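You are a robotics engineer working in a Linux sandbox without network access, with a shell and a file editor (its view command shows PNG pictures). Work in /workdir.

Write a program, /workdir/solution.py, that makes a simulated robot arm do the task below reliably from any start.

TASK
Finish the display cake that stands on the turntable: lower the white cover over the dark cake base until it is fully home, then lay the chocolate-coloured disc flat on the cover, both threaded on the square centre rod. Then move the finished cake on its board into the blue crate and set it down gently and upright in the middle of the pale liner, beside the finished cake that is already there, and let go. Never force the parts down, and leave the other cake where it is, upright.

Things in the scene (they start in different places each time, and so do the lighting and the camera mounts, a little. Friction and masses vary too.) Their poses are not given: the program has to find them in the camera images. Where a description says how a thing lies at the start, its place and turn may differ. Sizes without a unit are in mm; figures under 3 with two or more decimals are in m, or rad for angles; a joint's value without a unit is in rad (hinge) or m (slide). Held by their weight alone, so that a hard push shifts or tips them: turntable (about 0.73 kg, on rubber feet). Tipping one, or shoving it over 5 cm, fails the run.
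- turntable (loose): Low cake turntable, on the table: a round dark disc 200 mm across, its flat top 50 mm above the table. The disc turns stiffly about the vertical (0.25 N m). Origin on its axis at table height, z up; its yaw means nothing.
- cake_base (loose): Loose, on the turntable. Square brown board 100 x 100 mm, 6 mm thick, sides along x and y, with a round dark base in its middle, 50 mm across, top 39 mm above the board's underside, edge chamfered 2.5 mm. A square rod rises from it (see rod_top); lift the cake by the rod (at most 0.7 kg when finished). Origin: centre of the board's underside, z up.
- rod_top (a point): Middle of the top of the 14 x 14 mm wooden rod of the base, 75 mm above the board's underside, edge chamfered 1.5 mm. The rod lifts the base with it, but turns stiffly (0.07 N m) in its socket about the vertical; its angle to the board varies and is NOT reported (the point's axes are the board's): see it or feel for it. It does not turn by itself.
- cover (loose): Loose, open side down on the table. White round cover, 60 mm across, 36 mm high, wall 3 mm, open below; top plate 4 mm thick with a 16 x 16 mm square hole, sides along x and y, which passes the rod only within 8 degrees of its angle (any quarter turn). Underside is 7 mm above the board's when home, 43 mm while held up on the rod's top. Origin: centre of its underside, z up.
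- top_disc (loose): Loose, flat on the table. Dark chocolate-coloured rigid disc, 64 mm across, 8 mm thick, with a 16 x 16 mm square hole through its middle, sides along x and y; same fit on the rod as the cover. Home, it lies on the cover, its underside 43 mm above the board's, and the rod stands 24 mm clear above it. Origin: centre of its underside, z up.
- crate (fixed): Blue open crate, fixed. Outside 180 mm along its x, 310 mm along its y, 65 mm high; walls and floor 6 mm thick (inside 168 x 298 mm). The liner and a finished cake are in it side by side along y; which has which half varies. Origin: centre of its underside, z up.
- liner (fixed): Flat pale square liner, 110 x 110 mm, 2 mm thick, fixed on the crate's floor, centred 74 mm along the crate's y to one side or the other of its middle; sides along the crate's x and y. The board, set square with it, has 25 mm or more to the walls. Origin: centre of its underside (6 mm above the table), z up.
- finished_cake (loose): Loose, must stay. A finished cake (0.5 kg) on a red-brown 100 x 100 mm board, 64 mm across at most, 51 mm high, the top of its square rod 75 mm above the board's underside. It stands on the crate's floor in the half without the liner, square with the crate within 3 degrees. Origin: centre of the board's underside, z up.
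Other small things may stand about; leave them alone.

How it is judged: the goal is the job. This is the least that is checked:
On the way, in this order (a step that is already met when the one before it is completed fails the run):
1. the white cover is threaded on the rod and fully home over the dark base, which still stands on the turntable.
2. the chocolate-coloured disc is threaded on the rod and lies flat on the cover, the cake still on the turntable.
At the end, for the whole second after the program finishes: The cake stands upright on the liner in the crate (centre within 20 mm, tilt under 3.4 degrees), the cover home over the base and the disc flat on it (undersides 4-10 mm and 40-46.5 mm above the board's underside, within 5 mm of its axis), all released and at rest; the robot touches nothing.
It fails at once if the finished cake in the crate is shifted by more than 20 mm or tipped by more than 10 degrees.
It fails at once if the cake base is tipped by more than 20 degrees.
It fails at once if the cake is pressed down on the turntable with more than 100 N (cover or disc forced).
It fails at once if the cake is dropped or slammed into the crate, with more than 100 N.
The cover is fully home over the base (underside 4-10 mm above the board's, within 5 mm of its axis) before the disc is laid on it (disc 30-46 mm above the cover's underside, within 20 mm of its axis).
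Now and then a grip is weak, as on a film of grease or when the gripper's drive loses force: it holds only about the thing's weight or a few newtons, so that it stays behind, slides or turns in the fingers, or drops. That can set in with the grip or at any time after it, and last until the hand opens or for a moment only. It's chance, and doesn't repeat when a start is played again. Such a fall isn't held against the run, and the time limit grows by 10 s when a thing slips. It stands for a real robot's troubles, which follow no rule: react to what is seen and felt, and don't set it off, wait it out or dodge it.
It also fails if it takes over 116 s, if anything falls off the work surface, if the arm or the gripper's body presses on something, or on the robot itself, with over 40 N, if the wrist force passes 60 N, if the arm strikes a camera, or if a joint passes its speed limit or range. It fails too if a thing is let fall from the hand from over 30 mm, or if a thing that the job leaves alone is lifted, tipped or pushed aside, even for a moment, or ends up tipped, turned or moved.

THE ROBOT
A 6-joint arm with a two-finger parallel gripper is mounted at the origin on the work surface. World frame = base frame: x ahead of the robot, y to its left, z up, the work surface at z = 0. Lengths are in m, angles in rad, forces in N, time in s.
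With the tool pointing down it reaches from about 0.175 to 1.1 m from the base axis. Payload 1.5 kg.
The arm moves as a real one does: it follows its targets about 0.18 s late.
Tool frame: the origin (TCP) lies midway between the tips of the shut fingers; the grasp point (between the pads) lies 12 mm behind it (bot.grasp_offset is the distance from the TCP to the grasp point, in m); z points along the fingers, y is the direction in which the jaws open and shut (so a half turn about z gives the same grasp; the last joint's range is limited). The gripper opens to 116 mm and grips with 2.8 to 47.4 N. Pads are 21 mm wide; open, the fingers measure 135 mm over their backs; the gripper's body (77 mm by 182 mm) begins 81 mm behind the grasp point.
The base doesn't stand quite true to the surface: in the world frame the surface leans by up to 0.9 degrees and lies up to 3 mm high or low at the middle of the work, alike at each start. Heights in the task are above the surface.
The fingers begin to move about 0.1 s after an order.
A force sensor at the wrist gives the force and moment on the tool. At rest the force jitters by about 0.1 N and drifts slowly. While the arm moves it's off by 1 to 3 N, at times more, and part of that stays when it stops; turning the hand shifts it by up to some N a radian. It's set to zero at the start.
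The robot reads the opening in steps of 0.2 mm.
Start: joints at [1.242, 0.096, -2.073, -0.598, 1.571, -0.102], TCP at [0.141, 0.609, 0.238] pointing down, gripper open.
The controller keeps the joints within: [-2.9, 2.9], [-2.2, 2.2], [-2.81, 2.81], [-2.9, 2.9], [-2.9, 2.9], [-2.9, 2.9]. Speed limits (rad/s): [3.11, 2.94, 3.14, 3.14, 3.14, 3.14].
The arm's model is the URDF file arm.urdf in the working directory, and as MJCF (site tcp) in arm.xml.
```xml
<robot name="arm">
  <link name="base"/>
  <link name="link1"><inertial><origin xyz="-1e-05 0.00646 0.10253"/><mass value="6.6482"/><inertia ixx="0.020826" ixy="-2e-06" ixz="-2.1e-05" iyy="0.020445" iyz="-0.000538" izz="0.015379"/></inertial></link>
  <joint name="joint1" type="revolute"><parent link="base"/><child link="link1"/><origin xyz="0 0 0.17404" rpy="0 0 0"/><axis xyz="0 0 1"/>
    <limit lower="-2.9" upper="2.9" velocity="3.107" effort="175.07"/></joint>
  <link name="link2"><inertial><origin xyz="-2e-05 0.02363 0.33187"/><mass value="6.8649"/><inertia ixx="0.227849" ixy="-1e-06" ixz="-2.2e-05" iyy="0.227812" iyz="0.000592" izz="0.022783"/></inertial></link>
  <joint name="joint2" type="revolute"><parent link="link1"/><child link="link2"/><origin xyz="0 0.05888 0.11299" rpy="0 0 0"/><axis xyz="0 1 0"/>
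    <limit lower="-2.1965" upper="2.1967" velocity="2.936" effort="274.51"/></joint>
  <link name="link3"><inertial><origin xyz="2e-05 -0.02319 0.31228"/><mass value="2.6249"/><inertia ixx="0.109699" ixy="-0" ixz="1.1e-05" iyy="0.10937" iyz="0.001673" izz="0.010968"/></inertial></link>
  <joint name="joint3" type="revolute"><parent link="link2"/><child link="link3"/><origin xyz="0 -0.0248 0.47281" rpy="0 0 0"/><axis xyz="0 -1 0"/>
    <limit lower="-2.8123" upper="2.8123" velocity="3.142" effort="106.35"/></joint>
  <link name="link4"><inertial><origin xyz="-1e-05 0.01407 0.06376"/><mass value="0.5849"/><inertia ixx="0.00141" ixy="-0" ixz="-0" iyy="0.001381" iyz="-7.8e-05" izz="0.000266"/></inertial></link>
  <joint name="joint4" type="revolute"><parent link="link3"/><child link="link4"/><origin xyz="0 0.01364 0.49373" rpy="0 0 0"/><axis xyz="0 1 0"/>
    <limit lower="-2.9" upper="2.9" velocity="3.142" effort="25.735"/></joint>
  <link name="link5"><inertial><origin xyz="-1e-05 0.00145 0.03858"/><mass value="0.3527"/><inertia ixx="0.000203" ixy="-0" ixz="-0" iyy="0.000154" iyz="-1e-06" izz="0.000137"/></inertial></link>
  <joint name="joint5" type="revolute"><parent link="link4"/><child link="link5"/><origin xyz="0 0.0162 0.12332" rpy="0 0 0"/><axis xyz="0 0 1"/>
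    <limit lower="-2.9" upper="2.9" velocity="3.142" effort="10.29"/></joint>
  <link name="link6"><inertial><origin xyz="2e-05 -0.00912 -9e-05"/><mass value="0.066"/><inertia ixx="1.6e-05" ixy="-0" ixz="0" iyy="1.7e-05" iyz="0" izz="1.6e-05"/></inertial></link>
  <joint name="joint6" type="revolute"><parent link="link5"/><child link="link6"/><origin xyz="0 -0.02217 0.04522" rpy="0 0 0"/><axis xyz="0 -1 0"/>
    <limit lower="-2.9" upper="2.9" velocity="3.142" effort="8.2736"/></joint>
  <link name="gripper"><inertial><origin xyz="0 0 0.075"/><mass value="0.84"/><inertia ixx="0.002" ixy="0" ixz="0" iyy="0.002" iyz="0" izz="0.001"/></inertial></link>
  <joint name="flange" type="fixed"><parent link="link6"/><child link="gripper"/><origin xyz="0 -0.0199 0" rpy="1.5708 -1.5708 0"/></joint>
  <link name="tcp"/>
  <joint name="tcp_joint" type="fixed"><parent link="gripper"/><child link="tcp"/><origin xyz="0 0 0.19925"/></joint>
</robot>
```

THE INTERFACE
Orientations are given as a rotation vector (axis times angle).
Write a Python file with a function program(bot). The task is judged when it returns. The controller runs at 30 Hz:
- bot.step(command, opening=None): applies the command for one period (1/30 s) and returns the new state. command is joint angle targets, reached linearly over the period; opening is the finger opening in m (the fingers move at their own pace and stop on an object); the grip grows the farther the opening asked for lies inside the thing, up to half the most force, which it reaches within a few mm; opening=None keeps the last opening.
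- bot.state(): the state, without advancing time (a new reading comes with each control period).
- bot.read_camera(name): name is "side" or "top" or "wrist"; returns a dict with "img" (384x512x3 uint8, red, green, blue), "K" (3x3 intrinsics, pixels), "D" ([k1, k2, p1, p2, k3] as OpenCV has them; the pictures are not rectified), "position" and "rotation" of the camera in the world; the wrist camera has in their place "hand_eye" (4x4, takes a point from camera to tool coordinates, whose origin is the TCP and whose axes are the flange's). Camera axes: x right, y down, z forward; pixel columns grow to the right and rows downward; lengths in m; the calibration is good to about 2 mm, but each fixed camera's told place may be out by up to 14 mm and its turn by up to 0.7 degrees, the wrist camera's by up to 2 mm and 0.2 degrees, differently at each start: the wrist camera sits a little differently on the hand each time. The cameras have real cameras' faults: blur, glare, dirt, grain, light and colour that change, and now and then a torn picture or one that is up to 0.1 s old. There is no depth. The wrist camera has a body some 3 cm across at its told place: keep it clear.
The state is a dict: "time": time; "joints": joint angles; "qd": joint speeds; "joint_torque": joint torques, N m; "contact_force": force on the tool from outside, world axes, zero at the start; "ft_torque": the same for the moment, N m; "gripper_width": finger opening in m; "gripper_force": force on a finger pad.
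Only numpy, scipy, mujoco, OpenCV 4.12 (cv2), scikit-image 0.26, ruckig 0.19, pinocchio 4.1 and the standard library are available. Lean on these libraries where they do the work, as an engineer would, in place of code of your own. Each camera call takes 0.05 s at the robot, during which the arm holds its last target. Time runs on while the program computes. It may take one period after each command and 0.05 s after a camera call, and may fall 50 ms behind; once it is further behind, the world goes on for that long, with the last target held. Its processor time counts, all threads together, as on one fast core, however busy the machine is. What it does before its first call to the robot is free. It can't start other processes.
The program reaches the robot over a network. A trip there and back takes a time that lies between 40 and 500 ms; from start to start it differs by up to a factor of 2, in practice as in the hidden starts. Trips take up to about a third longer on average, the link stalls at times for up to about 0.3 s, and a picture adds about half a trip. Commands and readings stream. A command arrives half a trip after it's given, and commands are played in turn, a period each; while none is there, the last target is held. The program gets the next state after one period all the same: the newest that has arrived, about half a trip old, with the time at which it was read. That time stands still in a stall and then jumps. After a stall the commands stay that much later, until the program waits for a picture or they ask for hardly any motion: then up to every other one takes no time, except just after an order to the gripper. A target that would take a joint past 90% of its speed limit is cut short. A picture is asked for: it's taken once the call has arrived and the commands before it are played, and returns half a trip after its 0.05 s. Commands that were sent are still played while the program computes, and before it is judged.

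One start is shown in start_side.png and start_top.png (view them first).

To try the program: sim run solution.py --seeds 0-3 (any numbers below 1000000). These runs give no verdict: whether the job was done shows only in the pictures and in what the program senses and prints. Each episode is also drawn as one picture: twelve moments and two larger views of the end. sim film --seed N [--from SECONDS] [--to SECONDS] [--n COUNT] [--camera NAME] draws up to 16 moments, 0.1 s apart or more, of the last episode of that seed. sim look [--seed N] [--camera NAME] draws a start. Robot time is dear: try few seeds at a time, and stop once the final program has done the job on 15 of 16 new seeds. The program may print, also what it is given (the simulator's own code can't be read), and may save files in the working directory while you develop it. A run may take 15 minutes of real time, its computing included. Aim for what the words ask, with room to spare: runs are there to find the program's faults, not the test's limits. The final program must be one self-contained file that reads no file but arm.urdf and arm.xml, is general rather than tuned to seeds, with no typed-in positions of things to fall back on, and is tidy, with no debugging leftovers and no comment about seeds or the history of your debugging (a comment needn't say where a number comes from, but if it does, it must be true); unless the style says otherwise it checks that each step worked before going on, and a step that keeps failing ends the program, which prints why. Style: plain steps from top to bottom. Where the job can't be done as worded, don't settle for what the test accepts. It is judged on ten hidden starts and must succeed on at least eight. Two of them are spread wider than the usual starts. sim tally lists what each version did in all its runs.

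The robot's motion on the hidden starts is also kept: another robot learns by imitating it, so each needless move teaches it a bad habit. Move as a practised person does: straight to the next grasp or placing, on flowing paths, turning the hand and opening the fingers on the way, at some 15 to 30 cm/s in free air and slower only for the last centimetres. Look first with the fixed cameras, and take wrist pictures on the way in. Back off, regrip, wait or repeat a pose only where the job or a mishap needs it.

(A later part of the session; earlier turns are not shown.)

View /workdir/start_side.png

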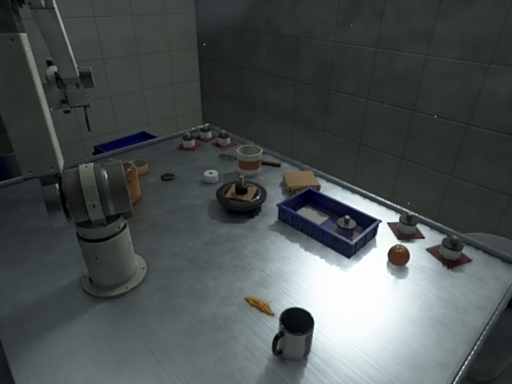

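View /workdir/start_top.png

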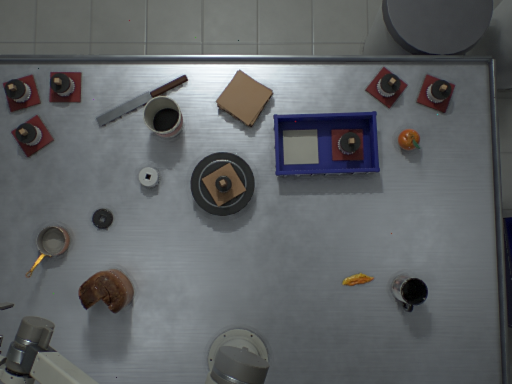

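```bash
cd /workdir; cat > dev/fd.py <<'E'
# fault: parts dropped at the look before the rod; cake dropped at the look above the liner
_p2=program
def program(bot):
    class W:
        n=0;done=set();c=0
        def __getattr__(s,k): return getattr(bot,k)
        def step(s,q,op=None):
            a=_ARM[0]
            names=[];f=_sys._getframe(1)
            while f: names.append(f.f_code.co_name);f=f.f_back
            if 'look' in names and round(a.opening,4) in(.058,.062,.011) and a.opening not in s.done:
                s.done.add(a.opening);s.n=8
            if s.n: s.n-=1; op=a.opening+(.006 if s.n else 0)
            return bot.step(q,op)
    _p2(W())
E
bash dev/go.sh 33-34 dev/fd.py; python - <<'E'
import sys;sys.path.insert(0,'dev')
from show import *
a=[]
for k in(-3,-2,-1):
  L=load(k);ns=sorted({F['n'] for F in L['fits'] if F['fn'] in('search_part','search_cake')})
  for F in L['fits']:
    if F['fn'] in('search_part','search_cake'): print(k,F['n'],F['pose']*[1e3,1e3,1e3,57.3],'%.2f %.0f'%(F['support'],F['strength']))
  a+=[draw(dict(L,fits=[]),n,1,(0,320,0,512)) for n in ns]
sheet(a,'dev/m0.png',4)
E
```

View /workdir/dev/m0.png

```text
seed 33: ran (14.67 s, 1.21 s of it while the program computed)
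  peaks (forces smoothed over 0.04 s; joint_speed as a share of its limit): {'wrist_N': 6.94, 'joint_speed': 0.29}
  printed:
    Trying again: the cover slipped out of the fingers.
    Stopped: the cover cannot be found lying flat.
    /workdir/data/run_1799222556614.pkl
seed 34: ran (34.77 s, 1.22 s of it while the program computed)
  peaks (forces smoothed over 0.04 s; joint_speed as a share of its limit): {'wrist_N': 58.95, 'joint_speed': 0.2}
  printed:
    Trying again: the cover slipped out of the fingers.
    Trying again: no firm grip on the cover.
    Trying again: the cover shifted in the fingers.
    Trying again: no firm grip on the cover.
    Stopped: the cover could not be put on the rod in 4 tries.
    /workdir/data/run_1799222580085.pkl
seed 33 drawn, picture: /workdir/pics/film_21_33.png
seed 34 drawn, picture: /workdir/pics/film_21_34.png
2 run
-3 4 [419.9  10.8   0.   18. ] 0.41 19
-3 4 [441.3 141.5  50.  -82.6] 0.56 30
-3 4 [503.8  10.1  93.  101.1] 0.50 11
-3 4 [434.7   6.8  56.   24.6] 0.48 19
-3 4 [430.6 166.2   0.  -82.6] 0.98 50
-3 4 [503.8  10.1  93.  101.1] 0.50 11
-3 8 [505.9 184.6   0.  -73.4] 0.96 26
-3 8 [510.8 171.4  50.   19.9] 0.90 15
-3 8 [480.9   3.9 125.   28.7] 0.44 18
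-3 8 [505.9 184.6   0.  -73.4] 0.96 26
-3 8 [505.9 184.6   0.   17. ] 0.96 26
-3 8 [481.    4.  125.   28.7] 0.44 18
-2 4 [434.2 181.9   0.  -76.5] 0.48 28
-2 4 [455.  172.9  50.  -90. ] 0.43 27
-2 4 [459.8 130.5  93.   31.6] 0.43 14
-2 4 [447.7 171.6  56.  -85.7] 0.46 28
-2 4 [454.8 171.8  56.  -97.1] 0.45 27
-2 4 [459.8 130.5  93.   31.6] 0.43 14
-2 5 [298.7 222.5   0.  -62.6] 0.48 55
-2 5 [319.  210.7  50.  -60.8] 0.46 54
-2 5 [456.8 109.4  93.  -32.1] 0.52 18
-2 5 [298.7 222.3   0.  -62.6] 0.48 59
-2 5 [298.6 222.3   0.  -62. ] 0.48 59
-2 5 [455.4 108.2  93.  -87.6] 0.52 17
-1 4 [510.3  37.8   0.  -58.8] 0.64 21
-1 4 [510.7  31.8  50.  -53.8] 0.61 20
-1 4 [515.6  29.5  93.   32. ] 0.70 18
-1 4 [511.2  31.2  56.  -53.2] 0.61 19
-1 4 [515.5  29.5  93.  -57.7] 0.70 18
-1 4 [515.6  29.5  93.   32. ] 0.70 18
-1 5 [461.7 247.1   0.  -74.8] 0.86 33
-1 5 [470.2 219.5  50.  -70.4] 0.90 30
-1 5 [515.1  30.2  93.   31.3] 0.75 23
-1 5 [461.6 247.4   0.  -73.6] 0.89 38
-1 5 [461.5 247.4   0.  -73.3] 0.89 38
-1 5 [515.1  30.2  93.   31.3] 0.75 23
-1 6 [458.7 257.    0.  -69.9] 0.77 28
-1 6 [429.7 260.6  50.  -31.9] 0.57 25
-1 6 [521.8  38.   93.  -74.7] 0.34 10
-1 6 [458.7 257.    0.  -69.9] 0.77 28
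-1 6 [420.1 276.8   0.  -33.1] 0.59 26
-1 6 [520.2  44.9  93.  -81.4] 0.30 11
-1 8 [474.7 272.    0.  -92.2] 0.64 22
-1 8 [473.9 259.1  50.    1.1] 0.62 22
-1 8 [536.7  33.5  93.  -75. ] 0.26 22
-1 8 [474.8 272.1   0.  -92.2] 0.62 22
-1 8 [474.8 271.9   0.   -1.8] 0.66 22
-1 8 [547.5  10.1  56.  -76.9] 0.30 23
```

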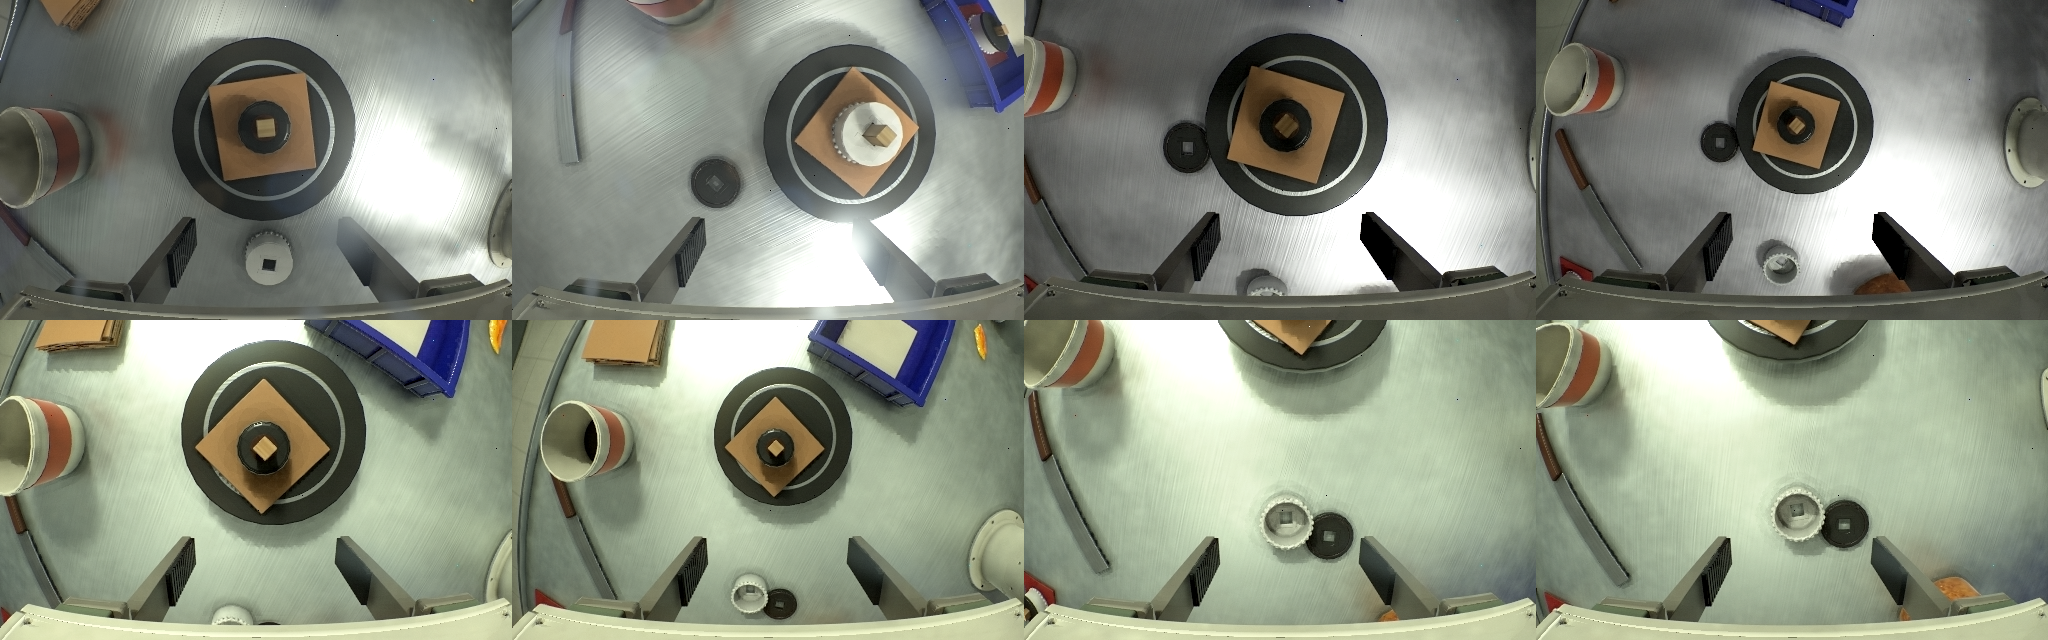

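```bash
cd /workdir; python - <<'E'
import sys;sys.path.insert(0,'dev')
from show import *
UP=np.vstack([circle(30*MM,36*MM,0),rectangle(16*MM,4*MM,0,hole=True)])
for k in range(-18,0):
  L=load(k)
  for F in L['fits']:
    if len(F['outline'])==56 and F['outline'][0,2]>.03 and F['fn'] in('sight_part','search_part') and F['pose'][2]==0 and F['support']>.6 and (F['fn']=='sight_part' or F['a'][0]<.005):
      V=L['views'][F['n']];v=View(V['shot'],V['camera'])
      a=v.fit(COVER.outline,F['pose'],.016,.002);b=v.fit(UP,F['pose'],.016,.002)
      h=v.fit(COVER.outline[24:],a.pose,.001,.001,turn=.05)
      print(k,F['n'],F['fn'],'%.2f %.0f | %.2f %.0f | hole %.0f'%(a.support,a.strength,b.support,b.strength,h.strength),(b.pose-a.pose)[:2]*1e3)
E
```

```text
Traceback (most recent call last):
  File "<stdin>", line 5, in <module>
  File "/workdir/dev/show.py", line 4, in load
    def load(k): return pickle.load(open(sorted(glob.glob('/workdir/data/run_*'))[k] if isinstance(k,int) else k,'rb'))
                                         ~~~~~~~~~~~~~~~~~~~~~~~~~~~~~~~~~~~~~~~~^^^
IndexError: list index out of range
```

```bash
cd /workdir; python - <<'E'
import sys;sys.path.insert(0,'dev')
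from show import *
UP=np.vstack([circle(30*MM,36*MM,0),rectangle(16*MM,4*MM,0,hole=True)])
for k in range(-16,0):
  L=load(k)
  for F in L['fits']:
    if len(F['outline'])==56 and F['outline'][0,2]>.03 and F['fn'] in('sight_part','search_part') and F['pose'][2]==0 and F['support']>.6 and (F['fn']=='sight_part' or F['a'][0]<.005):
      V=L['views'][F['n']];v=View(V['shot'],V['camera'])
      a=v.fit(COVER.outline,F['pose'],.016,.002);b=v.fit(UP,F['pose'],.016,.002)
      h=v.fit(COVER.outline[24:],a.pose,.001,.001,turn=.05)
      print(k,F['n'],F['fn'],'%.2f %.0f | %.2f %.0f | hole %.0f'%(a.support,a.strength,b.support,b.strength,h.strength),(b.pose-a.pose)[:2]*1e3)
E
```

```text
-16 2 sight_part 0.89 61 | 0.71 26 | hole 91 [-3.7  5.3]
-15 2 sight_part 0.91 79 | 0.62 38 | hole 125 [-6.  -4.9]
-14 2 sight_part 0.93 59 | 0.75 28 | hole 94 [3.1 8.5]
-13 2 sight_part 0.98 91 | 0.61 42 | hole 148 [6.5 8.6]
-12 2 sight_part 1.00 69 | 0.64 29 | hole 99 [0.5 8.2]
-11 2 sight_part 0.90 93 | 0.68 50 | hole 157 [ 2.2 10.2]
-10 2 sight_part 0.98 58 | 0.59 25 | hole 85 [-6.9  6.5]
-9 2 sight_part 0.93 88 | 0.77 44 | hole 132 [-9.3  1.2]
-8 2 sight_part 0.94 64 | 0.64 29 | hole 106 [-8.   4.4]
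-7 2 sight_part 0.98 95 | 0.61 42 | hole 147 [-6.7  4.3]
-6 2 sight_part 0.89 66 | 0.64 29 | hole 105 [-6.6 -2.4]
-5 2 sight_part 0.96 61 | 0.68 25 | hole 84 [-2.   5.4]
-5 3 search_part 1.00 91 | 0.66 49 | hole 133 [-3.2  7.1]
-5 3 search_part 1.00 91 | 0.66 50 | hole 133 [-3.2  7.1]
-4 2 sight_part 0.95 95 | 0.68 42 | hole 144 [-3.9  6.8]
-4 3 search_part 0.91 100 | 0.66 55 | hole 152 [-3.9  5.8]
-4 3 search_part 0.91 100 | 0.68 55 | hole 152 [-3.8  5.7]
-4 5 search_part 0.91 98 | 0.75 53 | hole 149 [-3.2  6. ]
-4 5 search_part 0.91 98 | 0.73 53 | hole 149 [-3.3  6. ]
-3 2 sight_part 0.96 60 | 0.66 27 | hole 93 [-9.3  2.9]
-3 4 search_part 0.98 50 | 0.62 29 | hole 75 [-6.6 16.4]
-2 2 sight_part 0.92 70 | 0.70 34 | hole 115 [-2.3  8.3]
-1 2 sight_part 0.92 79 | 0.70 42 | hole 133 [-5.1  9.1]
-1 5 search_part 0.89 38 | 0.95 38 | hole 56 [-5.7 16. ]
-1 5 search_part 0.89 38 | 0.95 38 | hole 55 [-5.5 15.9]
-1 6 search_part 0.77 28 | 0.89 30 | hole 42 [-3.5  7.3]
-1 8 search_part 0.89 28 | 0.91 28 | hole 38 [-2.3  7. ]
-1 8 search_part 0.89 27 | 0.89 28 | hole 39 [-2.3  7.1]
```

```bash
cd /workdir; cat > solution.py <<'E'
"""Thread the cover and the disc on the cake's rod, then set the cake on the crate's liner.

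The steps are in program(), at the end. Poses are arrays (x, y, z, yaw) in the table frame, whose
z = 0 plane is the work surface. The hand always points down; its yaw is the heading of the side
that carries the wrist camera, so with the camera leading it sees what it is about to reach.
"""
from collections import deque, namedtuple

import cv2
import mujoco
import numpy as np
from scipy.spatial.transform import Rotation

cv2.setNumThreads(1)

MM = 0.001
QUARTER = np.pi / 2
PERIOD = 1 / 30
TRIES = 4

# The lean of the work surface in the world frame, measured by touching it at four places.
TABLE = np.eye(4)
TABLE[:3, :3] = Rotation.from_rotvec([0.0109, 0.0012, 0.0]).as_matrix()

# Heights above the surface.
TURNTABLE_TOP, CRATE_TOP, LINER_TOP = 50 * MM, 65 * MM, 8 * MM
SAFE = 142 * MM  # fingertips this high pass over the rod of the cake on the turntable
CARRY = 97 * MM  # a board this high passes over the crate and the cake in it
# Heights above the board's underside.
BOARD_TOP, ROD_TOP = 6 * MM, 75 * MM
ROD_GRIP = 55 * MM  # of the fingertips on the rod

HOVER = 85 * MM  # fingertips above a part's underside when looking at it
CAMERA_AHEAD = 70 * MM  # a thing this far ahead of the fingers is right below the wrist camera
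RUN_IN = 50 * MM  # straight descent to the rod's top, in which the joints' friction settles

FAST, BRISK, NEAR, CREEP = 0.26, 0.16, 0.10, 0.03  # m/s, from free air to contact
TURN_RATE = 1.7  # rad/s

ROD_WIDTH = 14 * MM
JAW_ROOM, SQUEEZE = 20 * MM, 2 * MM  # opening beyond a thing's width, and inside it for a full grip
JAM_FORCE, LANDING_FORCE = 6.0, 4.0  # N

# Mixtures of red, green and blue in which edges are sought.
GREY, RED, GREEN, BLUE = (1 / 3, 1 / 3, 1 / 3), (1, 0, 0), (0, 1, 0), (0, 0, 1)
BLUENESS, REDNESS = (-0.5, -0.5, 1), (1, -0.5, -0.5)
BROWN_ON_GREY, BROWN_ON_BLUE = (1, 0, -1), (2, -2, 0)


class Failure(Exception):
    """A step that cannot be completed."""


class Mishap(Exception):
    """A try that went wrong; `where` is about where the thing now is."""

    def __init__(self, what, where):
        super().__init__(what)
        self.where = where


# ---------------------------------------------------------------------------------------- poses

def up(height):
    return np.array([0.0, 0.0, height, 0.0])


def at_height(pose, z):
    return np.array([pose[0], pose[1], z, pose[3]])


def compose(pose, local):
    """The pose that `local`, given in the frame of `pose`, has in the table frame."""
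    c, s = np.cos(pose[3]), np.sin(pose[3])
    return pose + np.array([c * local[0] - s * local[1], s * local[0] + c * local[1], *local[2:]])


def relative(pose, other):
    """`other` in the frame of `pose`."""
    return compose(np.array([0, 0, 0, -pose[3]]), other - pose * [1, 1, 1, 0])


def short_of(pose, length):
    return compose(pose, [-length, 0, 0, 0])


def distance(a, b):
    return np.hypot(a[0] - b[0], a[1] - b[1])


def heading(a, b):
    return np.arctan2(b[1] - a[1], b[0] - a[0])


def wrap(angle, period=QUARTER):
    return (angle + period / 2) % period - period / 2


def reachable(hand):
    """Whether the last joint can give the hand this yaw here, with room to spare."""
    first_joint = np.arctan2(hand[1], hand[0]) - np.arcsin(0.064 / np.hypot(hand[0], hand[1]))
    return abs(first_joint - hand[3]) < 2.6


def hand_pose(target, held, yaw):
    """The hand's pose, nearest to `yaw`, that lays a thing held at `held` square on `target`."""
    hand = relative(held, np.zeros(4))
    options = [compose(target + [0, 0, 0, k * QUARTER], hand) for k in range(-8, 9)]
    return min(filter(reachable, options), key=lambda pose: abs(pose[3] - yaw))


# ------------------------------------------------------------------------------------- outlines
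# An outline has one row per edge point: position (3), outward normal (3), sign (1: the thing
# is lighter than what is beside it, -1: darker, 0: either) and the height of the wall below it.

def edge(start, end, normal, sign, wall=0.0, count=8):
    return np.c_[np.linspace(start, end, count), np.tile([*normal, sign, wall], (count, 1))]


def rectangle(size, z, sign, wall=0.0, hole=False, count=8):
    half = np.append(np.broadcast_to(size, 2) / 2, 0)
    sides = []
    for normal in np.array([[1, 0, 0], [0, 1, 0], [-1, 0, 0], [0, -1, 0]]):
        middle = normal * half + [0, 0, z]
        along = (1 - 1.5 / count) * np.cross(normal, [0, 0, 1]) * half
        outward = -normal if hole else normal
        sides.append(edge(middle - along, middle + along, outward, sign, wall, count))
    return np.vstack(sides)


def circle(radius, z, sign, wall=0.0, count=24):
    angle = np.arange(count) * 2 * np.pi / count
    normal = np.c_[np.cos(angle), np.sin(angle), np.zeros(count)]
    return np.c_[radius * normal + [0, 0, z], normal, np.tile([sign, wall], (count, 1))]


def finger_outline(opening):
    """The fingertips' silhouette in the tool frame (figures in mm, fitted to wrist pictures)."""
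    finger = np.vstack([edge((-8, 0.55, 0), (7, 0.55, 0), (0, -1, 0), -1, count=12),
                        edge((-10, 0.55, -3), (-10, 0.55, -20), (-1, 0, 0), -1, count=6),
                        edge((10.85, 4.5, 0), (10.85, 8, 0), (1, 0, 0), -1, count=6),
                        edge((10.85, 9.5, -3), (10.85, 9.85, -30), (0, 1, 0), -1, count=10)])
    finger[:, :3] = finger[:, :3] * MM + [0, opening / 2, 0]
    return np.vstack([finger, finger * [1, -1, 1, 1, -1, 1, 1, 1]])


BOARD = rectangle(100 * MM, BOARD_TOP, 1, wall=BOARD_TOP)
BARE_ROD = rectangle(ROD_WIDTH, ROD_TOP, 1, wall=36 * MM)
ROD_IN_DISC = rectangle(ROD_WIDTH, ROD_TOP, 1, wall=24 * MM)
CRATE = rectangle((180 * MM, 310 * MM), CRATE_TOP, 1, wall=CRATE_TOP)
LINER = rectangle(110 * MM, 0.0, 1, count=24)
COVER_RIM = circle(30 * MM, 36 * MM, 0)
COVER_HOLE = rectangle(16 * MM, 36 * MM, 1, wall=4 * MM, hole=True)
UPTURNED_COVER = np.vstack([COVER_RIM, rectangle(16 * MM, 4 * MM, 0, hole=True)])
DISC_RIM = circle(32 * MM, 8 * MM, -1, wall=8 * MM)
DISC_HOLE = rectangle(16 * MM, 8 * MM, -1, wall=8 * MM, hole=True)

# grip: the fingertips' height above the part's underside. entry, home: its underside above the
# board's when its hole meets the rod's top, and when it is fully down.
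Part = namedtuple("Part", "name width height grip entry home outline")
COVER = Part("cover", width=60 * MM, height=36 * MM, grip=11 * MM, entry=43 * MM, home=7 * MM,
             outline=np.vstack([COVER_RIM, COVER_HOLE]))
DISC = Part("disc", width=64 * MM, height=8 * MM, grip=1.5 * MM, entry=75 * MM, home=43 * MM,
            outline=np.vstack([DISC_RIM, DISC_HOLE]))


# ------------------------------------------------------------------------------------- pictures

# support: the share of the outline's points that lie on an edge. strength: their mean contrast.
Fit = namedtuple("Fit", "pose support strength")


class View:
    """A picture together with the pose (4 x 4) of the camera that took it."""

    def __init__(self, shot, camera):
        self.image, self.K, self.D = shot["img"].astype("f4"), shot["K"], shot["D"]
        self.camera, self.eye = camera, camera[:3, 3].astype("f4")

    def channel(self, colour):
        return cv2.GaussianBlur(cv2.transform(self.image, np.array([colour], "f4")), (0, 0), 0.7)

    def sample(self, channel, points):
        """The channel's values where a 2-D array of points appears."""
        ray = (points.astype("f4") - self.eye) @ self.camera[:3, :3].astype("f4")
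        x, y = ray[..., 0] / ray[..., 2], ray[..., 1] / ray[..., 2]
        r2 = x * x + y * y
        lens = 1 + r2 * (float(self.D[0]) + float(self.D[1]) * r2)
        (fx, _, cx), (_, fy, cy) = self.K[:2].tolist()
        return cv2.remap(channel, fx * lens * x + cx, fy * lens * y + cy, cv2.INTER_LINEAR,
                         borderMode=cv2.BORDER_REPLICATE)

    def place(self, outline, poses):
        """Silhouette points and normals at each pose, and how wide the wall below each looks."""
        x, y, z, nx, ny, nz, _, wall = outline.astype("f4").T
        poses = poses.astype("f4")[:, None]
        c, s = np.cos(poses[..., 3]), np.sin(poses[..., 3])
        points = np.stack([c * x - s * y, s * x + c * y, z + 0 * c], -1) + poses[..., :3]
        normals = np.stack([c * nx - s * ny, s * nx + c * ny, nz + 0 * c], -1)
        sight = self.eye - points
        facing = np.einsum("ijk,ijk->ij", sight, normals) / np.abs(sight[..., 2])
        points[..., 2] -= wall * (facing > 0)
        return points, normals, wall * facing

    def contrast(self, channel, outline, poses, gap):
        points, normals, _ = self.place(outline, poses)
        rise = (self.sample(channel, points - float(gap) * normals)
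                - self.sample(channel, points + float(gap) * normals))
        sign = outline[:, 6].astype("f4")
        return np.where(sign == 0, 0.7 * np.abs(rise), sign * rise)

    def fit(self, outline, guess, reach, step, turn=QUARTER / 2, rise=0.0, colour=GREY):
        """Search, coarse to fine, for the pose near `guess` where the outline lies on edges.

        reach, rise and turn bound the search sideways, in height and in yaw.
        """
        channel = self.channel(colour)
        pose, weight = np.array(guess, float), np.ones(len(outline))
        pixel = np.linalg.norm(self.eye - pose[:3] - [0, 0, outline[0, 2]]) / self.K[0, 0]
        spans = np.array([reach, reach, rise, turn])
        steps = step * np.array([1, 1, 1, 1.3 / np.hypot(*outline[:, :2].T).min()])
        while steps[0] > 0.06 * pixel:
            axes = [s * np.arange(-n, n + 1) for s, n in zip(steps, np.ceil(spans / steps))]
            poses = pose + np.stack(np.meshgrid(*axes), -1).reshape(-1, 4)
            gap = max(steps[0], 0.8 * pixel)
            contrast = np.vstack([self.contrast(channel, outline, batch, gap)
                                  for batch in np.array_split(poses, 1 + len(poses) // 2000)])
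            pose = poses[(contrast / np.sqrt(np.abs(contrast) + 4) @ weight).argmax()]
            # An edge whose wall is in sight is blurred by that wall's shading: trust it less.
            weight = np.where(self.place(outline, pose[None])[2][0] > 1.5 * pixel, 0.3, 1.0)
            spans, steps = 1.1 * steps * (spans > 0), 0.4 * steps
        contrast = self.contrast(channel, outline, pose[None], 1.2 * pixel)[0]
        return Fit(pose, *np.average([contrast > 5, contrast], axis=1, weights=weight))


class Overhead:
    """Finds the things, to a couple of centimetres, in a picture from the top camera."""
    CELL = 2 * MM

    def __init__(self, bot):
        shot = bot.read_camera("top")
        camera = np.eye(4)
        camera[:3, :3] = Rotation.from_rotvec(shot["rotation"]).as_matrix()
        camera[:3, 3] = shot["position"]
        self.view = View(shot, TABLE.T @ camera)
        tint = np.median(self.view.image[::4, ::4], (0, 1)) + 1
        self.view.image *= tint.mean() / tint
        self.xy = np.meshgrid(np.arange(0.16, 0.88, self.CELL), np.arange(-0.62, 0.62, self.CELL))

    def plan(self, z, colour=GREY):
        """The work area as a map, true to scale for things at height z."""
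        points = np.dstack([*self.xy, np.full_like(self.xy[0], z)])
        return self.view.sample(self.view.channel(colour), points)

    def around(self, plan, radius, count=16):
        """For every cell, the map's values on a circle about it."""
        shifts = np.rint(circle(radius / self.CELL, 0, 0, count=count)[:, :2]).astype(int)
        return np.stack([np.roll(plan, shift, (0, 1)) for shift in shifts])

    def ring(self, plan, inner, outer):
        """For every cell, the mean and the spread of the map on a ring about it."""
        cells = np.arange(-int(outer / self.CELL), int(outer / self.CELL) + 1) * self.CELL
        radius = np.hypot(*np.meshgrid(cells, cells))
        kernel = ((radius >= inner) & (radius <= outer)).astype("f4")
        mean, square = (cv2.filter2D(p, -1, kernel / kernel.sum()) for p in (plan, plan * plan))
        return mean, np.sqrt(np.maximum(square - mean * mean, 0))

    def peak(self, score, z, least, name):
        score = np.pad(score[20:-20, 20:-20], 20)  # the map's margin lacks surroundings
        best = score.argmax()
        if score.flat[best] < least:
            raise Failure(f"the top camera does not show the {name}")
        return np.array([self.xy[0].flat[best], self.xy[1].flat[best], z, 0.0])

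    def turntable(self):
        plan = self.plan(TURNTABLE_TOP)
        inside, outside = self.around(plan, 94 * MM, 24), self.around(plan, 106 * MM, 24)
        rim = np.clip(8 * (outside - inside) / (outside + inside + 20), -1, 1).mean(0)
        return self.peak(rim, TURNTABLE_TOP, 0.5, "turntable")

    def board(self, turntable):
        return self.view.fit(BOARD, turntable, 40 * MM, 4 * MM, colour=RED).pose

    def liner(self):
        blue = self.plan(CRATE_TOP, BLUENESS) / (self.plan(CRATE_TOP) + 20)
        guess = self.peak(self.ring(blue, 0, 90 * MM)[0], 0.0, 0.03, "crate")
        crate = self.view.fit(CRATE, guess, 108 * MM, 12 * MM, turn=QUARTER, colour=BLUENESS).pose
        halves = [compose(crate, [0, side * 74 * MM, LINER_TOP, 0]) for side in (-1, 1)]
        fits = [self.view.fit(LINER, half, 4 * MM, 2 * MM, turn=0, colour=GREEN) for half in halves]
        liner = max(fits, key=lambda fit: fit.support * fit.strength)
        if liner.support < 0.4:
            raise Failure("the top camera does not show the liner")
        return liner.pose

    def part(self, part, turntable):
        """The cover is an even ring with a dark hole. The disc is a dark ring with the table
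        showing in it and around it, where a finished cake has its red board."""
        plan = self.plan(part.height)
        hole = self.ring(plan, 0, 5 * MM)[0]
        top, spread = self.ring(plan, 15 * MM, 25 * MM)
        if part is COVER:
            contrast = top - hole
        else:
            contrast = np.minimum(hole, np.sort(self.around(plan, 39 * MM), 0)[5]) - top
        red = self.plan(part.height, REDNESS)
        red -= np.median(self.around(red, 80 * MM, 8), 0)
        contrast -= 2 * np.maximum(self.ring(red, 36 * MM, 48 * MM)[0] - 3, 0)
        score = contrast / (spread + 0.02 * np.maximum(top, hole) + 1)
        return self.peak(score * (distance(self.xy, turntable) > 0.1), 0.0, 1.5, part.name)

    def clutter(self, points):
        """From 0 to 1, how much of an edge the picture shows at each point."""
        edges = np.hypot(*np.gradient(np.log(self.view.channel(GREY) + 10)))
        return np.clip(self.view.sample(edges, points) / 0.03 - 0.5, 0, 1)


class Scene:
    """Where the things are thought to be; at first, where the top camera shows them."""

    def __init__(self, bot):
        for tries_left in reversed(range(TRIES)):
            try:
                self.overhead = Overhead(bot)
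                self.turntable = self.overhead.turntable()
                self.board = self.overhead.board(self.turntable)
                self.liner = self.overhead.liner()
                self.spots = {p.name: self.overhead.part(p, self.turntable) for p in (COVER, DISC)}
                break
            except Failure:
                if not tries_left:
                    raise
        self.rod = self.board.copy()  # the board's origin, turned as the rod is
        self.shift = np.zeros(4)  # what the top camera's places have been corrected by

    def correct(self, told, seen):
        """Move everything by the top camera's error, which a wrist picture has just shown."""
        error = (seen - told) * [1, 1, 0, 0]
        for pose in (self.shift, self.turntable, self.board, self.rod, self.liner,
                     *self.spots.values()):
            pose += error


# -------------------------------------------------------------------------------------- the arm

class Arm:
    def __init__(self, bot):
        self.model = mujoco.MjModel.from_xml_path("arm.xml")
        self.data = mujoco.MjData(self.model)
        self.bot, self.state = bot, bot.state()
        self.joints = np.array(self.state["joints"])
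        self.start = self.measured()
        self.pose, self.opening = self.start, self.width  # as last asked for
        self.forces = deque([0.0], maxlen=4)
        self.mount_error = np.zeros(3)

    def tool(self, joints):
        """The tool frame (4 x 4) in the table frame."""
        self.data.qpos[:] = joints
        mujoco.mj_kinematics(self.model, self.data)
        tool = np.eye(4)
        tool[:3, :3], tool[:3, 3] = self.data.site_xmat[0].reshape(3, 3), self.data.site_xpos[0]
        return TABLE.T @ tool

    def measured(self):
        joints = self.state["joints"]
        tool, rough_yaw = self.tool(joints), joints[0] - joints[5]
        yaw = rough_yaw + wrap(np.arctan2(tool[1, 0], tool[0, 0]) - rough_yaw, 2 * np.pi)
        return np.append(tool[:3, 3], yaw)

    @property
    def width(self):
        return self.state["gripper_width"]

    @property
    def grip(self):
        return self.state["gripper_force"]

    def push(self):
        """The upward force on the hand that has lasted for the last few readings."""
        return min(self.forces)

    def empty(self):
        """True when the fingers have closed as far as asked without meeting anything."""
        return self.width < self.opening + 0.8 * MM and self.grip < 0.05

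    def still(self):
        """True once the hand has come to rest where it was sent."""
        near = np.linalg.norm((self.measured() - self.pose)[:3]) < 3 * MM
        return near and np.all(np.abs(self.state["qd"]) < [0.008, 0.008, 0.015, 0.02, 0.02, 0.03])

    def step(self, pose, opening=None):
        c, s = np.cos(pose[3]), np.sin(pose[3])
        rotation, jacobian = np.array([[c, s, 0], [s, -c, 0], [0, 0, -1]]), np.zeros((6, 6))
        for _ in range(3):
            tool = self.tool(self.joints)
            mujoco.mj_comPos(self.model, self.data)
            mujoco.mj_jacSite(self.model, self.data, jacobian[:3], jacobian[3:], 0)
            error = [pose[:3] - tool[:3, 3], cv2.Rodrigues(rotation @ tool[:3, :3].T)[0][:, 0]]
            self.joints = self.joints + np.linalg.solve(jacobian, (error @ TABLE[:3, :3].T).ravel())
        self.pose, self.opening = np.array(pose), opening or self.opening
        before = self.state["time"]
        self.state = self.bot.step(np.clip(self.joints, *self.model.jnt_range.T), opening)
        if self.state["time"] > before:
            self.forces.append(self.state["contact_force"][2])

    def move(self, *legs, opening=None, stop=None):
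        """One flowing motion through (pose, speed) legs, with its ends and corners rounded.

        Returns None, or where the hand was when the condition `stop` cut the motion short.
        """
        corners = np.array([self.pose] + [pose for pose, _ in legs])
        times = [0.0]
        for change, (_, speed) in zip(np.diff(corners, axis=0), legs):
            duration = max(np.linalg.norm(change[:3]) / speed, abs(change[3]) / TURN_RATE, 1e-6)
            times.append(times[-1] + duration)
        window = np.hanning(17)[1:-1] / np.hanning(17).sum()
        ticks = np.arange(1 - len(window), times[-1] / PERIOD + len(window)) * PERIOD
        path = [np.convolve(np.interp(ticks, times, axis), window, "valid") for axis in corners.T]
        for pose in np.transpose(path):
            stride = pose - self.pose
            self.step(pose, opening)
            if stop and stop():
                where = self.measured()
                braking_steps = int(np.linalg.norm(stride[:3]) / PERIOD / 0.04)
                for share in np.linspace(1, 0, braking_steps + 2)[1:-1]:
                    self.step(self.pose + share * stride)
                return where
        return None

    def hold(self, seconds, until=None, opening=None):
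        """Stay put; True if the condition `until` was met before the time was up."""
        for _ in range(round(seconds / PERIOD)):
            self.step(self.pose, opening)
            if until and until():
                return True
        return False

    def grasp(self, width):
        """Close on a thing of known width; True once it is felt between the pads."""
        return self.hold(1.8, lambda: abs(self.width - width) < 3 * MM and self.grip > 3,
                         opening=width - SQUEEZE)

    def eased(self, inside):
        """An opening that lightens a full grip, so that a blocked thing slides in the fingers
        instead of being forced. A grip that is already weak is left as it is."""
        return self.width - inside if self.grip > 18 else self.opening

    def release(self, opening):
        self.hold(0.2, opening=opening)

    def look(self, exact=True):
        """A wrist picture; an exact one is taken with the arm quite at rest."""
        for _ in range(3):
            if exact:
                self.hold(0.4, self.still)
            shot = self.bot.read_camera("wrist")
            self.state = self.bot.state()
            if self.still() or not exact:
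                break
        mount = np.array(shot["hand_eye"])
        mount[:3, 3] -= self.mount_error
        return View(shot, self.tool(self.state["joints"]) @ mount)

    def calibrate_camera(self):
        """The open fingers show how far the wrist camera sits from its told place."""
        for _ in range(TRIES):
            shot = self.bot.read_camera("wrist")
            fit = View(shot, np.array(shot["hand_eye"])).fit(
                finger_outline(self.width), np.zeros(4), 3 * MM, MM, turn=0, rise=2 * MM)
            if fit.support > 0.7:
                self.mount_error = fit.pose[:3]
                return
        print("The fingers are not seen clearly; using the wrist camera's told place.")


def travel(arm, scene, goal, opening):
    """Go to `goal` with an empty hand, first getting clear of anything it is down beside."""
    legs = []
    if distance(arm.pose, scene.rod) < 0.1 or arm.pose[2] < goal[2] - 20 * MM:
        clear = at_height(arm.pose, max(arm.pose[2], SAFE))
        share = min(1.0, 60 * MM / max(distance(clear, goal), MM))
        legs = [(clear, BRISK), (at_height(clear + share * (goal - clear), clear[2]), FAST)]
    arm.move(*legs, (goal, FAST), opening=opening)


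# ----------------------------------------------------------------------- the cover and the disc

def footprint(hands, xs, ys):
    """For each hand pose, a grid of points (in mm in the hand's frame) on both sides of it."""
    grid = [[x * MM, side * y * MM, 0, 0] for x in xs for y in ys for side in (-1, 1)]
    return np.array([[compose(hand, point) for point in grid] for hand in hands])


def grasp_yaw(arm, scene, part, lying, square=False):
    """The hand's yaw for a grasp: clear of the neighbours, with the camera towards the rod and,
    if so wished and there is room, the jaws square with the part's hole."""
    hands = [lying + [0, 0, 0, turn] for turn in np.radians(np.arange(-360, 360, 10))]
    hands = np.array(list(filter(reachable, hands)))
    yaws = hands[:, 3]
    fingers = footprint(hands, (-13, 0, 13), (43, 49, 55))
    body = footprint(hands, range(-42, 43, 21), range(60, 101, 10))

    def overlap(points, centre, radius):
        return np.maximum(radius - distance(points.T, centre), 0).max(0)

    cost = 0.1 * np.abs(wrap(yaws - heading(lying, scene.rod), 2 * np.pi))
    cost += 0.01 * np.abs(yaws - arm.pose[3]) + 0.1 * square * (abs(wrap(yaws - lying[3])) > 0.01)
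    cost += 50 * overlap(fingers, scene.rod, 40 * MM)
    if lying[2] < TURNTABLE_TOP / 2:
        cost += 50 * (overlap(fingers, scene.turntable, 0.108) + overlap(body, scene.rod, 35 * MM))
        for points, weight in ((fingers, 1.0), (body, 0.7)):
            unknown = distance(points.T, scene.turntable) > 0.108
            for spot in scene.spots.values():
                unknown &= distance(points.T, spot) > 40 * MM
            clutter = scene.overhead.clutter((points - scene.shift)[..., :3])
            cost += weight * (clutter * unknown.T).mean(1)
    return yaws[cost.argmin()]


def sight_part(arm, scene, part, spot, mishap):
    """Go above the part's rough place and measure its pose with the wrist camera."""
    hover = np.array([*spot[:2], spot[2] + HOVER, grasp_yaw(arm, scene, part, spot)])
    travel(arm, scene, hover, part.width + JAW_ROOM)
    for reach in (20 * MM if scene.shift.any() else 36 * MM, 44 * MM):
        view = arm.look()
        fit = view.fit(part.outline, spot, reach, 2 * MM)
        if fit.support > 0.55:
            break
    else:
        raise Mishap(f"the {part.name} is not where it was expected", spot)
    if mishap and part is COVER:
        if view.fit(UPTURNED_COVER, fit.pose, 16 * MM, 2 * MM).strength > 0.8 * fit.strength:
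            raise Failure("the cover has landed upside down")
    if not mishap and not scene.shift.any():
        scene.correct(spot, fit.pose)
    return fit.pose


def pick_up(arm, scene, part, lying):
    """Grasp the part; returns its pose in the hand."""
    # Jaws that are square with the disc's hole can take the rod afterwards without turning.
    yaw = grasp_yaw(arm, scene, part, lying, square=part is DISC)
    grasp = np.array([*lying[:2], lying[2] + part.grip, yaw])
    arm.move((at_height(grasp, arm.pose[2] - 10 * MM), BRISK), (grasp + up(10 * MM), BRISK),
             (grasp, 2 * CREEP))
    if not arm.grasp(part.width):
        arm.release(part.width + JAW_ROOM)
        raise Mishap(f"no firm grip on the {part.name}", lying)
    return relative(arm.measured(), lying) * [1, 0, 1, 1]  # the jaws centre it between them


def put_back(arm, part, lying, held, why):
    """Lay the part down where it came from, to take it afresh."""
    down = hand_pose(lying, held, lying[3] - held[3]) + up(MM)
    down[2] = max(down[2], lying[2] + DISC.grip)
    clear = max(arm.pose[2], TURNTABLE_TOP + ROD_TOP + 25 * MM + part.grip)
    lost = arm.move((at_height(arm.pose, clear), NEAR), (at_height(down, clear), FAST),
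                    (down + up(15 * MM), BRISK), (down, CREEP), stop=arm.empty)
    arm.release(part.width + JAW_ROOM)
    raise Mishap(why, lying if lost is None else lost)


def carry_to_rod(arm, scene, part, held):
    """Bring the part to just short of the rod, where the wrist camera looks down on the rod."""
    if part is COVER:  # the rod's angle is not known yet
        over = np.append(scene.rod[:3], arm.pose[3])
    else:
        over = hand_pose(scene.rod, held, (arm.pose[3] + heading(scene.rod, scene.liner)) / 2)
    height = TURNTABLE_TOP + part.entry + RUN_IN + part.grip
    clear = height if distance(arm.pose, scene.rod) < 0.12 else TURNTABLE_TOP + 25 * MM + part.grip
    lost = arm.move((at_height(arm.pose, clear), BRISK),
                    (short_of(at_height(over, height), CAMERA_AHEAD), FAST), stop=arm.empty)
    if lost is not None:
        raise Mishap(f"the {part.name} slipped out of the fingers", lost)


def sight_rod(arm, scene, part):
    """Measure the board's and the rod's poses; returns the picture."""
    for _ in range(TRIES):
        view = arm.look()
        if arm.empty():
            raise Mishap(f"the {part.name} slipped out of the fingers", arm.pose)
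        board = view.fit(BOARD, scene.board, 21 * MM, 3 * MM, colour=BROWN_ON_GREY)
        if board.support < 0.5:
            continue
        if part is COVER:
            rod = view.fit(BARE_ROD, board.pose, MM, MM, colour=RED)
            if rod.support < 0.6:
                continue
            scene.correct(scene.board, board.pose)
            scene.rod = rod.pose
        else:  # the cover's hole blurs the rod's outline, but the rod goes with the board
            scene.rod = np.append(board.pose[:3], scene.rod[3] + wrap(board.pose[3] - scene.board[3]))
        scene.board = board.pose
        return view
    raise Failure("the wrist camera does not show the rod")


def check_in_hand(arm, view, part, lying, held):
    """Make sure the part has stayed put in the fingers; returns its pose in the hand."""
    hand = arm.measured()
    expected = compose(hand, held)
    outline = part.outline * [1, 1, 1, 1, 1, 1, 0, 0]  # any background may show beside it
    near = view.fit(outline, expected, MM, MM, turn=0.05)
    wide = view.fit(outline, expected, 14 * MM, 2 * MM)
    if distance(wide.pose, expected) > 3.5 * MM and wide.support > max(0.6, near.support + 0.15):
        put_back(arm, part, lying, held, f"the {part.name} shifted in the fingers")
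    if part is DISC:  # on the table its hole lies in shadow; in the air it shows clearly
        hole = view.fit(DISC_HOLE, expected, MM, MM)
        if hole.support > 0.8:
            return held + [0, 0, 0, wrap(hole.pose[3] - expected[3])]
    return held


def lower_on_rod(arm, scene, part, lying, held):
    """Turn the hole square with the rod, lower the part until it is home, and let go."""
    seat = hand_pose(scene.rod, held, arm.pose[3])
    entry, home, rest = seat + up(part.entry), seat + up(part.home + 0.3 * MM), arm.push()
    stopped = arm.move((at_height(seat, arm.pose[2]), BRISK), (entry + up(9 * MM), NEAR),
                       (home, CREEP), opening=arm.eased(0.1 * MM),
                       stop=lambda: arm.empty() or arm.push() - rest > JAM_FORCE)
    if stopped is not None and stopped[2] > entry[2] - 10 * MM:
        if arm.empty():
            raise Mishap(f"the {part.name} slipped out of the fingers", stopped)
        slid = up(stopped[2] - arm.pose[2])
        put_back(arm, part, lying, held + slid, f"the {part.name} caught on the rod")
    arm.release(part.width + JAW_ROOM)


def is_home(view, scene, part):
    sign, colour = (1, BLUE) if part is COVER else (-1, RED)
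    rim = circle(part.width / 2, part.home + part.height, sign, wall=part.height, count=36)
    return view.fit(rim, scene.rod, 2 * MM, MM, turn=0, colour=colour).support > 0.55


def search_part(arm, scene, part, where):
    """The rough pose of a part after a mishap, or None if it has fallen home on the rod."""
    def level_at(pose):
        if distance(pose, scene.rod) < 20 * MM:
            return TURNTABLE_TOP + part.entry
        if distance(pose, scene.rod) < 80 * MM:
            return TURNTABLE_TOP + BOARD_TOP
        return TURNTABLE_TOP if distance(pose, scene.turntable) < 0.1 else 0.0

    def settled(fit):
        """Slide a find along its line of sight to whatever would carry it there."""
        sight = fit.pose[:3] + [0, 0, part.height] - view.eye
        slide = np.append(sight * (level_at(fit.pose) - fit.pose[2]) / sight[2], 0)
        return view.fit(part.outline, fit.pose + slide, 4 * MM, 2 * MM)

    def credible(fit):
        """The bare base looks somewhat like a part, so a find beside the rod must be clear."""
        return fit.support > (0.8 if distance(fit.pose, scene.rod) < 40 * MM else 0.65)

    travel(arm, scene, np.array([*where[:2], SAFE + 20 * MM, arm.pose[3]]), part.width + JAW_ROOM)
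    view = arm.look()
    if distance(where, scene.rod) < 0.1 and is_home(view, scene, part):
        return None
    fits = [view.fit(part.outline, at_height(where, z), 75 * MM, 3 * MM) for z in (0, TURNTABLE_TOP)]
    fits.append(view.fit(part.outline, scene.rod + up(part.entry), 15 * MM, 3 * MM))
    found = list(filter(credible, map(settled, fits)))
    if found:
        return max(found, key=lambda fit: fit.support).pose
    travel(arm, scene, arm.start, part.width + JAW_ROOM)  # out of the top camera's way
    return Overhead(arm.bot).part(part, scene.turntable - scene.shift) + scene.shift


def add_part(arm, scene, part):
    """Take the cover or the disc from the table and thread it home on the rod."""
    mishap = None
    for _ in range(TRIES):
        try:
            spot = search_part(arm, scene, part, mishap.where) if mishap else scene.spots[part.name]
            if spot is None:
                return
            lying = sight_part(arm, scene, part, spot, mishap)
            held = pick_up(arm, scene, part, lying)
            carry_to_rod(arm, scene, part, held)
            view = sight_rod(arm, scene, part)
            held = check_in_hand(arm, view, part, lying, held)
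            lower_on_rod(arm, scene, part, lying, held)
            if any(is_home(arm.look(exact), scene, part) for exact in (False, True)):
                return
            raise Mishap(f"the {part.name} is not seen home", scene.rod)
        except Mishap as trouble:
            print(f"Mishap: {trouble}.")
            mishap = trouble
    raise Failure(f"the {part.name} could not be put on the rod in {TRIES} tries")


# ---------------------------------------------------------------------------- the finished cake

def take_cake(arm, scene):
    """Grasp the rod by its flats; returns the board's pose in the hand."""
    grasp = hand_pose(scene.rod + up(ROD_GRIP), np.zeros(4), arm.pose[3])
    legs = [(at_height(grasp, arm.pose[2]), BRISK)] if arm.pose[2] > grasp[2] else []
    arm.move(*legs, (grasp, NEAR))
    if not arm.grasp(ROD_WIDTH):
        arm.release(ROD_WIDTH + 1.5 * JAW_ROOM)
        raise Mishap("no firm grip on the rod", scene.board)
    return relative(grasp, np.append(scene.rod[:3], scene.board[3]))


def carry_to_liner(arm, scene, held):
    """Bring the cake nearly above the liner, whose leading edges then show beyond the board."""
    over = hand_pose(scene.liner, held, (arm.pose[3] + heading(scene.rod, scene.liner)) / 2)
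    hover = short_of(at_height(over, CARRY + ROD_GRIP), 20 * MM)
    lost = arm.move((at_height(arm.pose, hover[2]), NEAR), (hover, 0.9 * FAST), stop=arm.empty)
    if lost is not None:
        raise Mishap("the cake slipped out of the fingers", lost)


def unhidden(view, outline, pose, board):
    """The points of an outline at `pose` that the board in the hand does not hide."""
    rays = view.place(outline, pose[None])[0][0] - view.eye
    crossings = view.eye + rays * (board[2] - view.eye[2]) / rays[:, 2:]
    return outline[[np.abs(relative(board, np.append(p, 0))[:2]).max() > 55 * MM for p in crossings]]


def sight_liner(arm, scene, held):
    """Measure the liner's pose; returns the board's pose in the hand, with its turn as now seen."""
    for _ in range(TRIES):
        view = arm.look()
        if arm.empty():
            raise Mishap("the cake slipped out of the fingers", arm.pose)
        hand = arm.measured()
        board = view.fit(BOARD, compose(hand, held), 6 * MM, 3 * MM, colour=BROWN_ON_BLUE)
        liner = view.fit(unhidden(view, LINER, scene.liner, board.pose), scene.liner,
                         15 * MM, 3 * MM, turn=0.05, colour=GREEN)
        if liner.support > 0.6 and board.support > 0.35:
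            scene.liner = liner.pose
            return np.append(held[:3], board.pose[3] - hand[3])
    raise Failure("the wrist camera does not show the liner and the board")


def set_down(arm, scene, held):
    """Lower the cake until the liner takes its weight, and let go."""
    down, rest = hand_pose(scene.liner, held, arm.pose[3]), arm.push()
    above = at_height(down, arm.pose[2])

    def landed():
        return arm.empty() or arm.push() - rest > LANDING_FORCE

    touch = arm.move((above, BRISK), (down + up(12 * MM), NEAR), (down - up(2 * MM), CREEP),
                     opening=arm.eased(0.35 * MM), stop=landed)
    if touch is not None and touch[2] > down[2] + 2 * MM and not arm.empty():
        arm.hold(0.7)  # an early touch counts only if it is still felt at rest
    if not arm.hold(0.9, landed):
        touch = arm.move((down - up(6 * MM), CREEP), stop=landed)
        if not arm.hold(0.9, landed):
            raise Failure("the cake does not touch down on the liner")
    if arm.empty():
        raise Mishap("the cake slipped out of the fingers", arm.measured())
    if touch is not None and touch[2] > down[2] + 25 * MM:
        arm.move((above, NEAR))
        raise Failure("the cake met something above the liner")
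    arm.release(ROD_WIDTH + 1.5 * JAW_ROOM)


def is_on_liner(view, scene):
    return view.fit(BOARD, scene.liner, 6 * MM, 3 * MM, turn=0.1, colour=BROWN_ON_BLUE).support > 0.45


def search_cake(arm, scene, where):
    """Find the cake after a mishap, on the turntable, in the crate or on the table."""
    hover = np.array([*where[:2], SAFE + 20 * MM, arm.pose[3]])
    travel(arm, scene, hover, ROD_WIDTH + 1.5 * JAW_ROOM)
    for _ in range(2):
        view = arm.look()
        boards = [view.fit(BOARD, at_height(where, z), 52 * MM, 4 * MM, colour=BROWN_ON_BLUE)
                  for z in (TURNTABLE_TOP, LINER_TOP, 0.0)]
        board = max(boards, key=lambda fit: fit.strength)
        rod = view.fit(ROD_IN_DISC, board.pose, 3 * MM, MM, colour=RED)
        if board.support > 0.5 and rod.support > 0.5:
            scene.board, scene.rod = board.pose, rod.pose
            return
    raise Failure("the cake cannot be found standing upright")


def crate_cake(arm, scene):
    """Lift the cake by its rod and set it down, square, in the middle of the liner."""
    for _ in range(TRIES):
        try:
            held = take_cake(arm, scene)
            carry_to_liner(arm, scene, held)
            held = sight_liner(arm, scene, held)
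            set_down(arm, scene, held)
            if not any(is_on_liner(arm.look(exact), scene) for exact in (False, True)):
                raise Mishap("the cake is not seen on the liner", scene.liner)
            arm.move((arm.pose + up(70 * MM), BRISK))
            return
        except Mishap as mishap:
            print(f"Mishap: {mishap}.")
            search_cake(arm, scene, mishap.where)
            square = abs(wrap(scene.board[3] - scene.liner[3])) < 0.1
            if square and distance(scene.board, scene.liner) < 8 * MM:
                return
    raise Failure(f"the cake could not be set on the liner in {TRIES} tries")


def program(bot):
    arm = Arm(bot)
    try:
        scene = Scene(bot)
        arm.calibrate_camera()
        add_part(arm, scene, COVER)
        add_part(arm, scene, DISC)
        crate_cake(arm, scene)
        print("The finished cake stands on the liner.")
    except Failure as failure:
        print(f"Stopped: {failure}.")
E
awk 'length>102{print FILENAME": "FNR": "length}' solution.py
cat > dev/fe.py <<'E'
# fault: cake dropped at the look above the liner
_p2=program
def program(bot):
    class W:
        n=0;done=set();c=0
        def __getattr__(s,k): return getattr(bot,k)
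        def step(s,q,op=None):
            a=_ARM[0]
            names=[];f=_sys._getframe(1)
            while f: names.append(f.f_code.co_name);f=f.f_back
            if 'sight_liner' in names and 'c' not in s.done: s.done.add('c');s.n=8
            if 'sight_rod' in names and round(a.opening,4)==.062 and 'd' not in s.done: s.done.add('d');s.n=8
            if s.n: s.n-=1; op=a.opening+(.006 if s.n else 0)
            return bot.step(q,op)
    _p2(W())
E
bash dev/go.sh 37-38 dev/fe.py
```

```bash
cd /workdir; for s in $(seq 80 199); do p=$(sim look --seed $s --camera top | awk '{print $2}'); mv $p data/top/$s.png; done; python dev/ttop.py
```

```text
seed 37: ran (30.41 s, 0.68 s of it while the program computed)
  peaks (forces smoothed over 0.04 s; joint_speed as a share of its limit): {'wrist_N': 6.42, 'joint_speed': 0.3}
  printed:
    Mishap: the disc slipped out of the fingers.
    Mishap: the cake slipped out of the fingers.
    Stopped: the cake cannot be found standing upright.
    /workdir/data/run_1799222810319.pkl
seed 38: stopped at 31.02 s: the force at the wrist passed 60 N (31.02 s, 0.45 s of it while the program computed)
  peaks (forces smoothed over 0.04 s; joint_speed as a share of its limit): {'wrist_N': 62.55, 'joint_speed': 0.38}
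  printed:
    Mishap: the disc slipped out of the fingers.
    Mishap: the cake slipped out of the fingers.
    /workdir/data/run_1799222815894.pkl
seed 37 drawn, picture: /workdir/pics/film_23_37.png
seed 38 drawn, picture: /workdir/pics/film_23_38.png
2 run
```

```text
0 0.38 cover 19.7/2.2 (0.36 -0.53) disc 12.0/0.7 (0.75 0.34)
1 0.33 cover 10.4/1.9 (0.66 0.40) disc 7.0/0.9 (0.68 0.42)
2 0.31 cover 18.6/2.4 (0.70 0.34) disc 8.1/1.2 (0.66 0.23)
3 0.30 cover 7.7/2.3 (0.63 0.28) disc 2.9/1.1 (0.61 0.20) !!!
21 0.38 cover 18.7/2.9 (0.81 0.30) disc 2.7/1.1 (0.62 0.27) !!!
32 0.32 cover 5.2/1.6 (0.63 0.39) disc 3.1/1.0 (0.41 0.35) !!!
34 0.33 cover 15.7/1.9 (0.78 0.24) disc 7.4/3.2 (0.83 0.54) !!!
37 0.33 cover 8.1/1.9 (0.82 0.16) disc 3.4/0.8 (0.71 -0.54) !!!
42 0.32 cover 16.6/1.7 (0.44 -0.39) disc 3.8/1.1 (0.80 -0.46) !!!
66 0.33 cover 18.3/1.9 (0.79 0.23) disc 7.5/4.1 (0.84 0.58) !!!
73 0.31 cover 18.4/3.1 (0.62 0.36) disc 3.3/1.0 (0.65 0.36) !!!
78 0.31 cover 7.1/1.7 (0.55 -0.20) disc 3.3/1.0 (0.57 0.38) !!!
95 0.29 cover 18.5/1.8 (0.25 -0.47) disc 2.7/0.7 (0.23 -0.50) !!!
104 0.30 cover 17.8/1.8 (0.83 0.27) disc 2.0/0.9 (0.37 0.54) !!!
114 0.30 cover 17.3/2.7 (0.68 0.43) disc 5.2/2.2 (0.20 -0.53) !!!
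118 0.31 cover 16.5/1.9 (0.69 0.37) disc 3.5/1.1 (0.43 0.35) !!!
129 0.30 cover 12.7/1.7 (0.24 -0.50) disc 3.9/0.7 (0.74 0.31) !!!
131 0.32 cover 18.8/2.0 (0.61 -0.50) disc 2.5/1.0 (0.24 -0.55) !!!
144 0.31 cover 14.0/1.8 (0.79 0.29) disc 6.6/3.5 (0.83 0.58) !!!
153 0.31 cover 15.6/2.0 (0.65 -0.39) disc 1.8/0.9 (0.25 -0.51) !!!
160 0.33 cover 16.7/3.3 (0.84 -0.48) disc 3.9/1.1 (0.83 0.57) !!!
```

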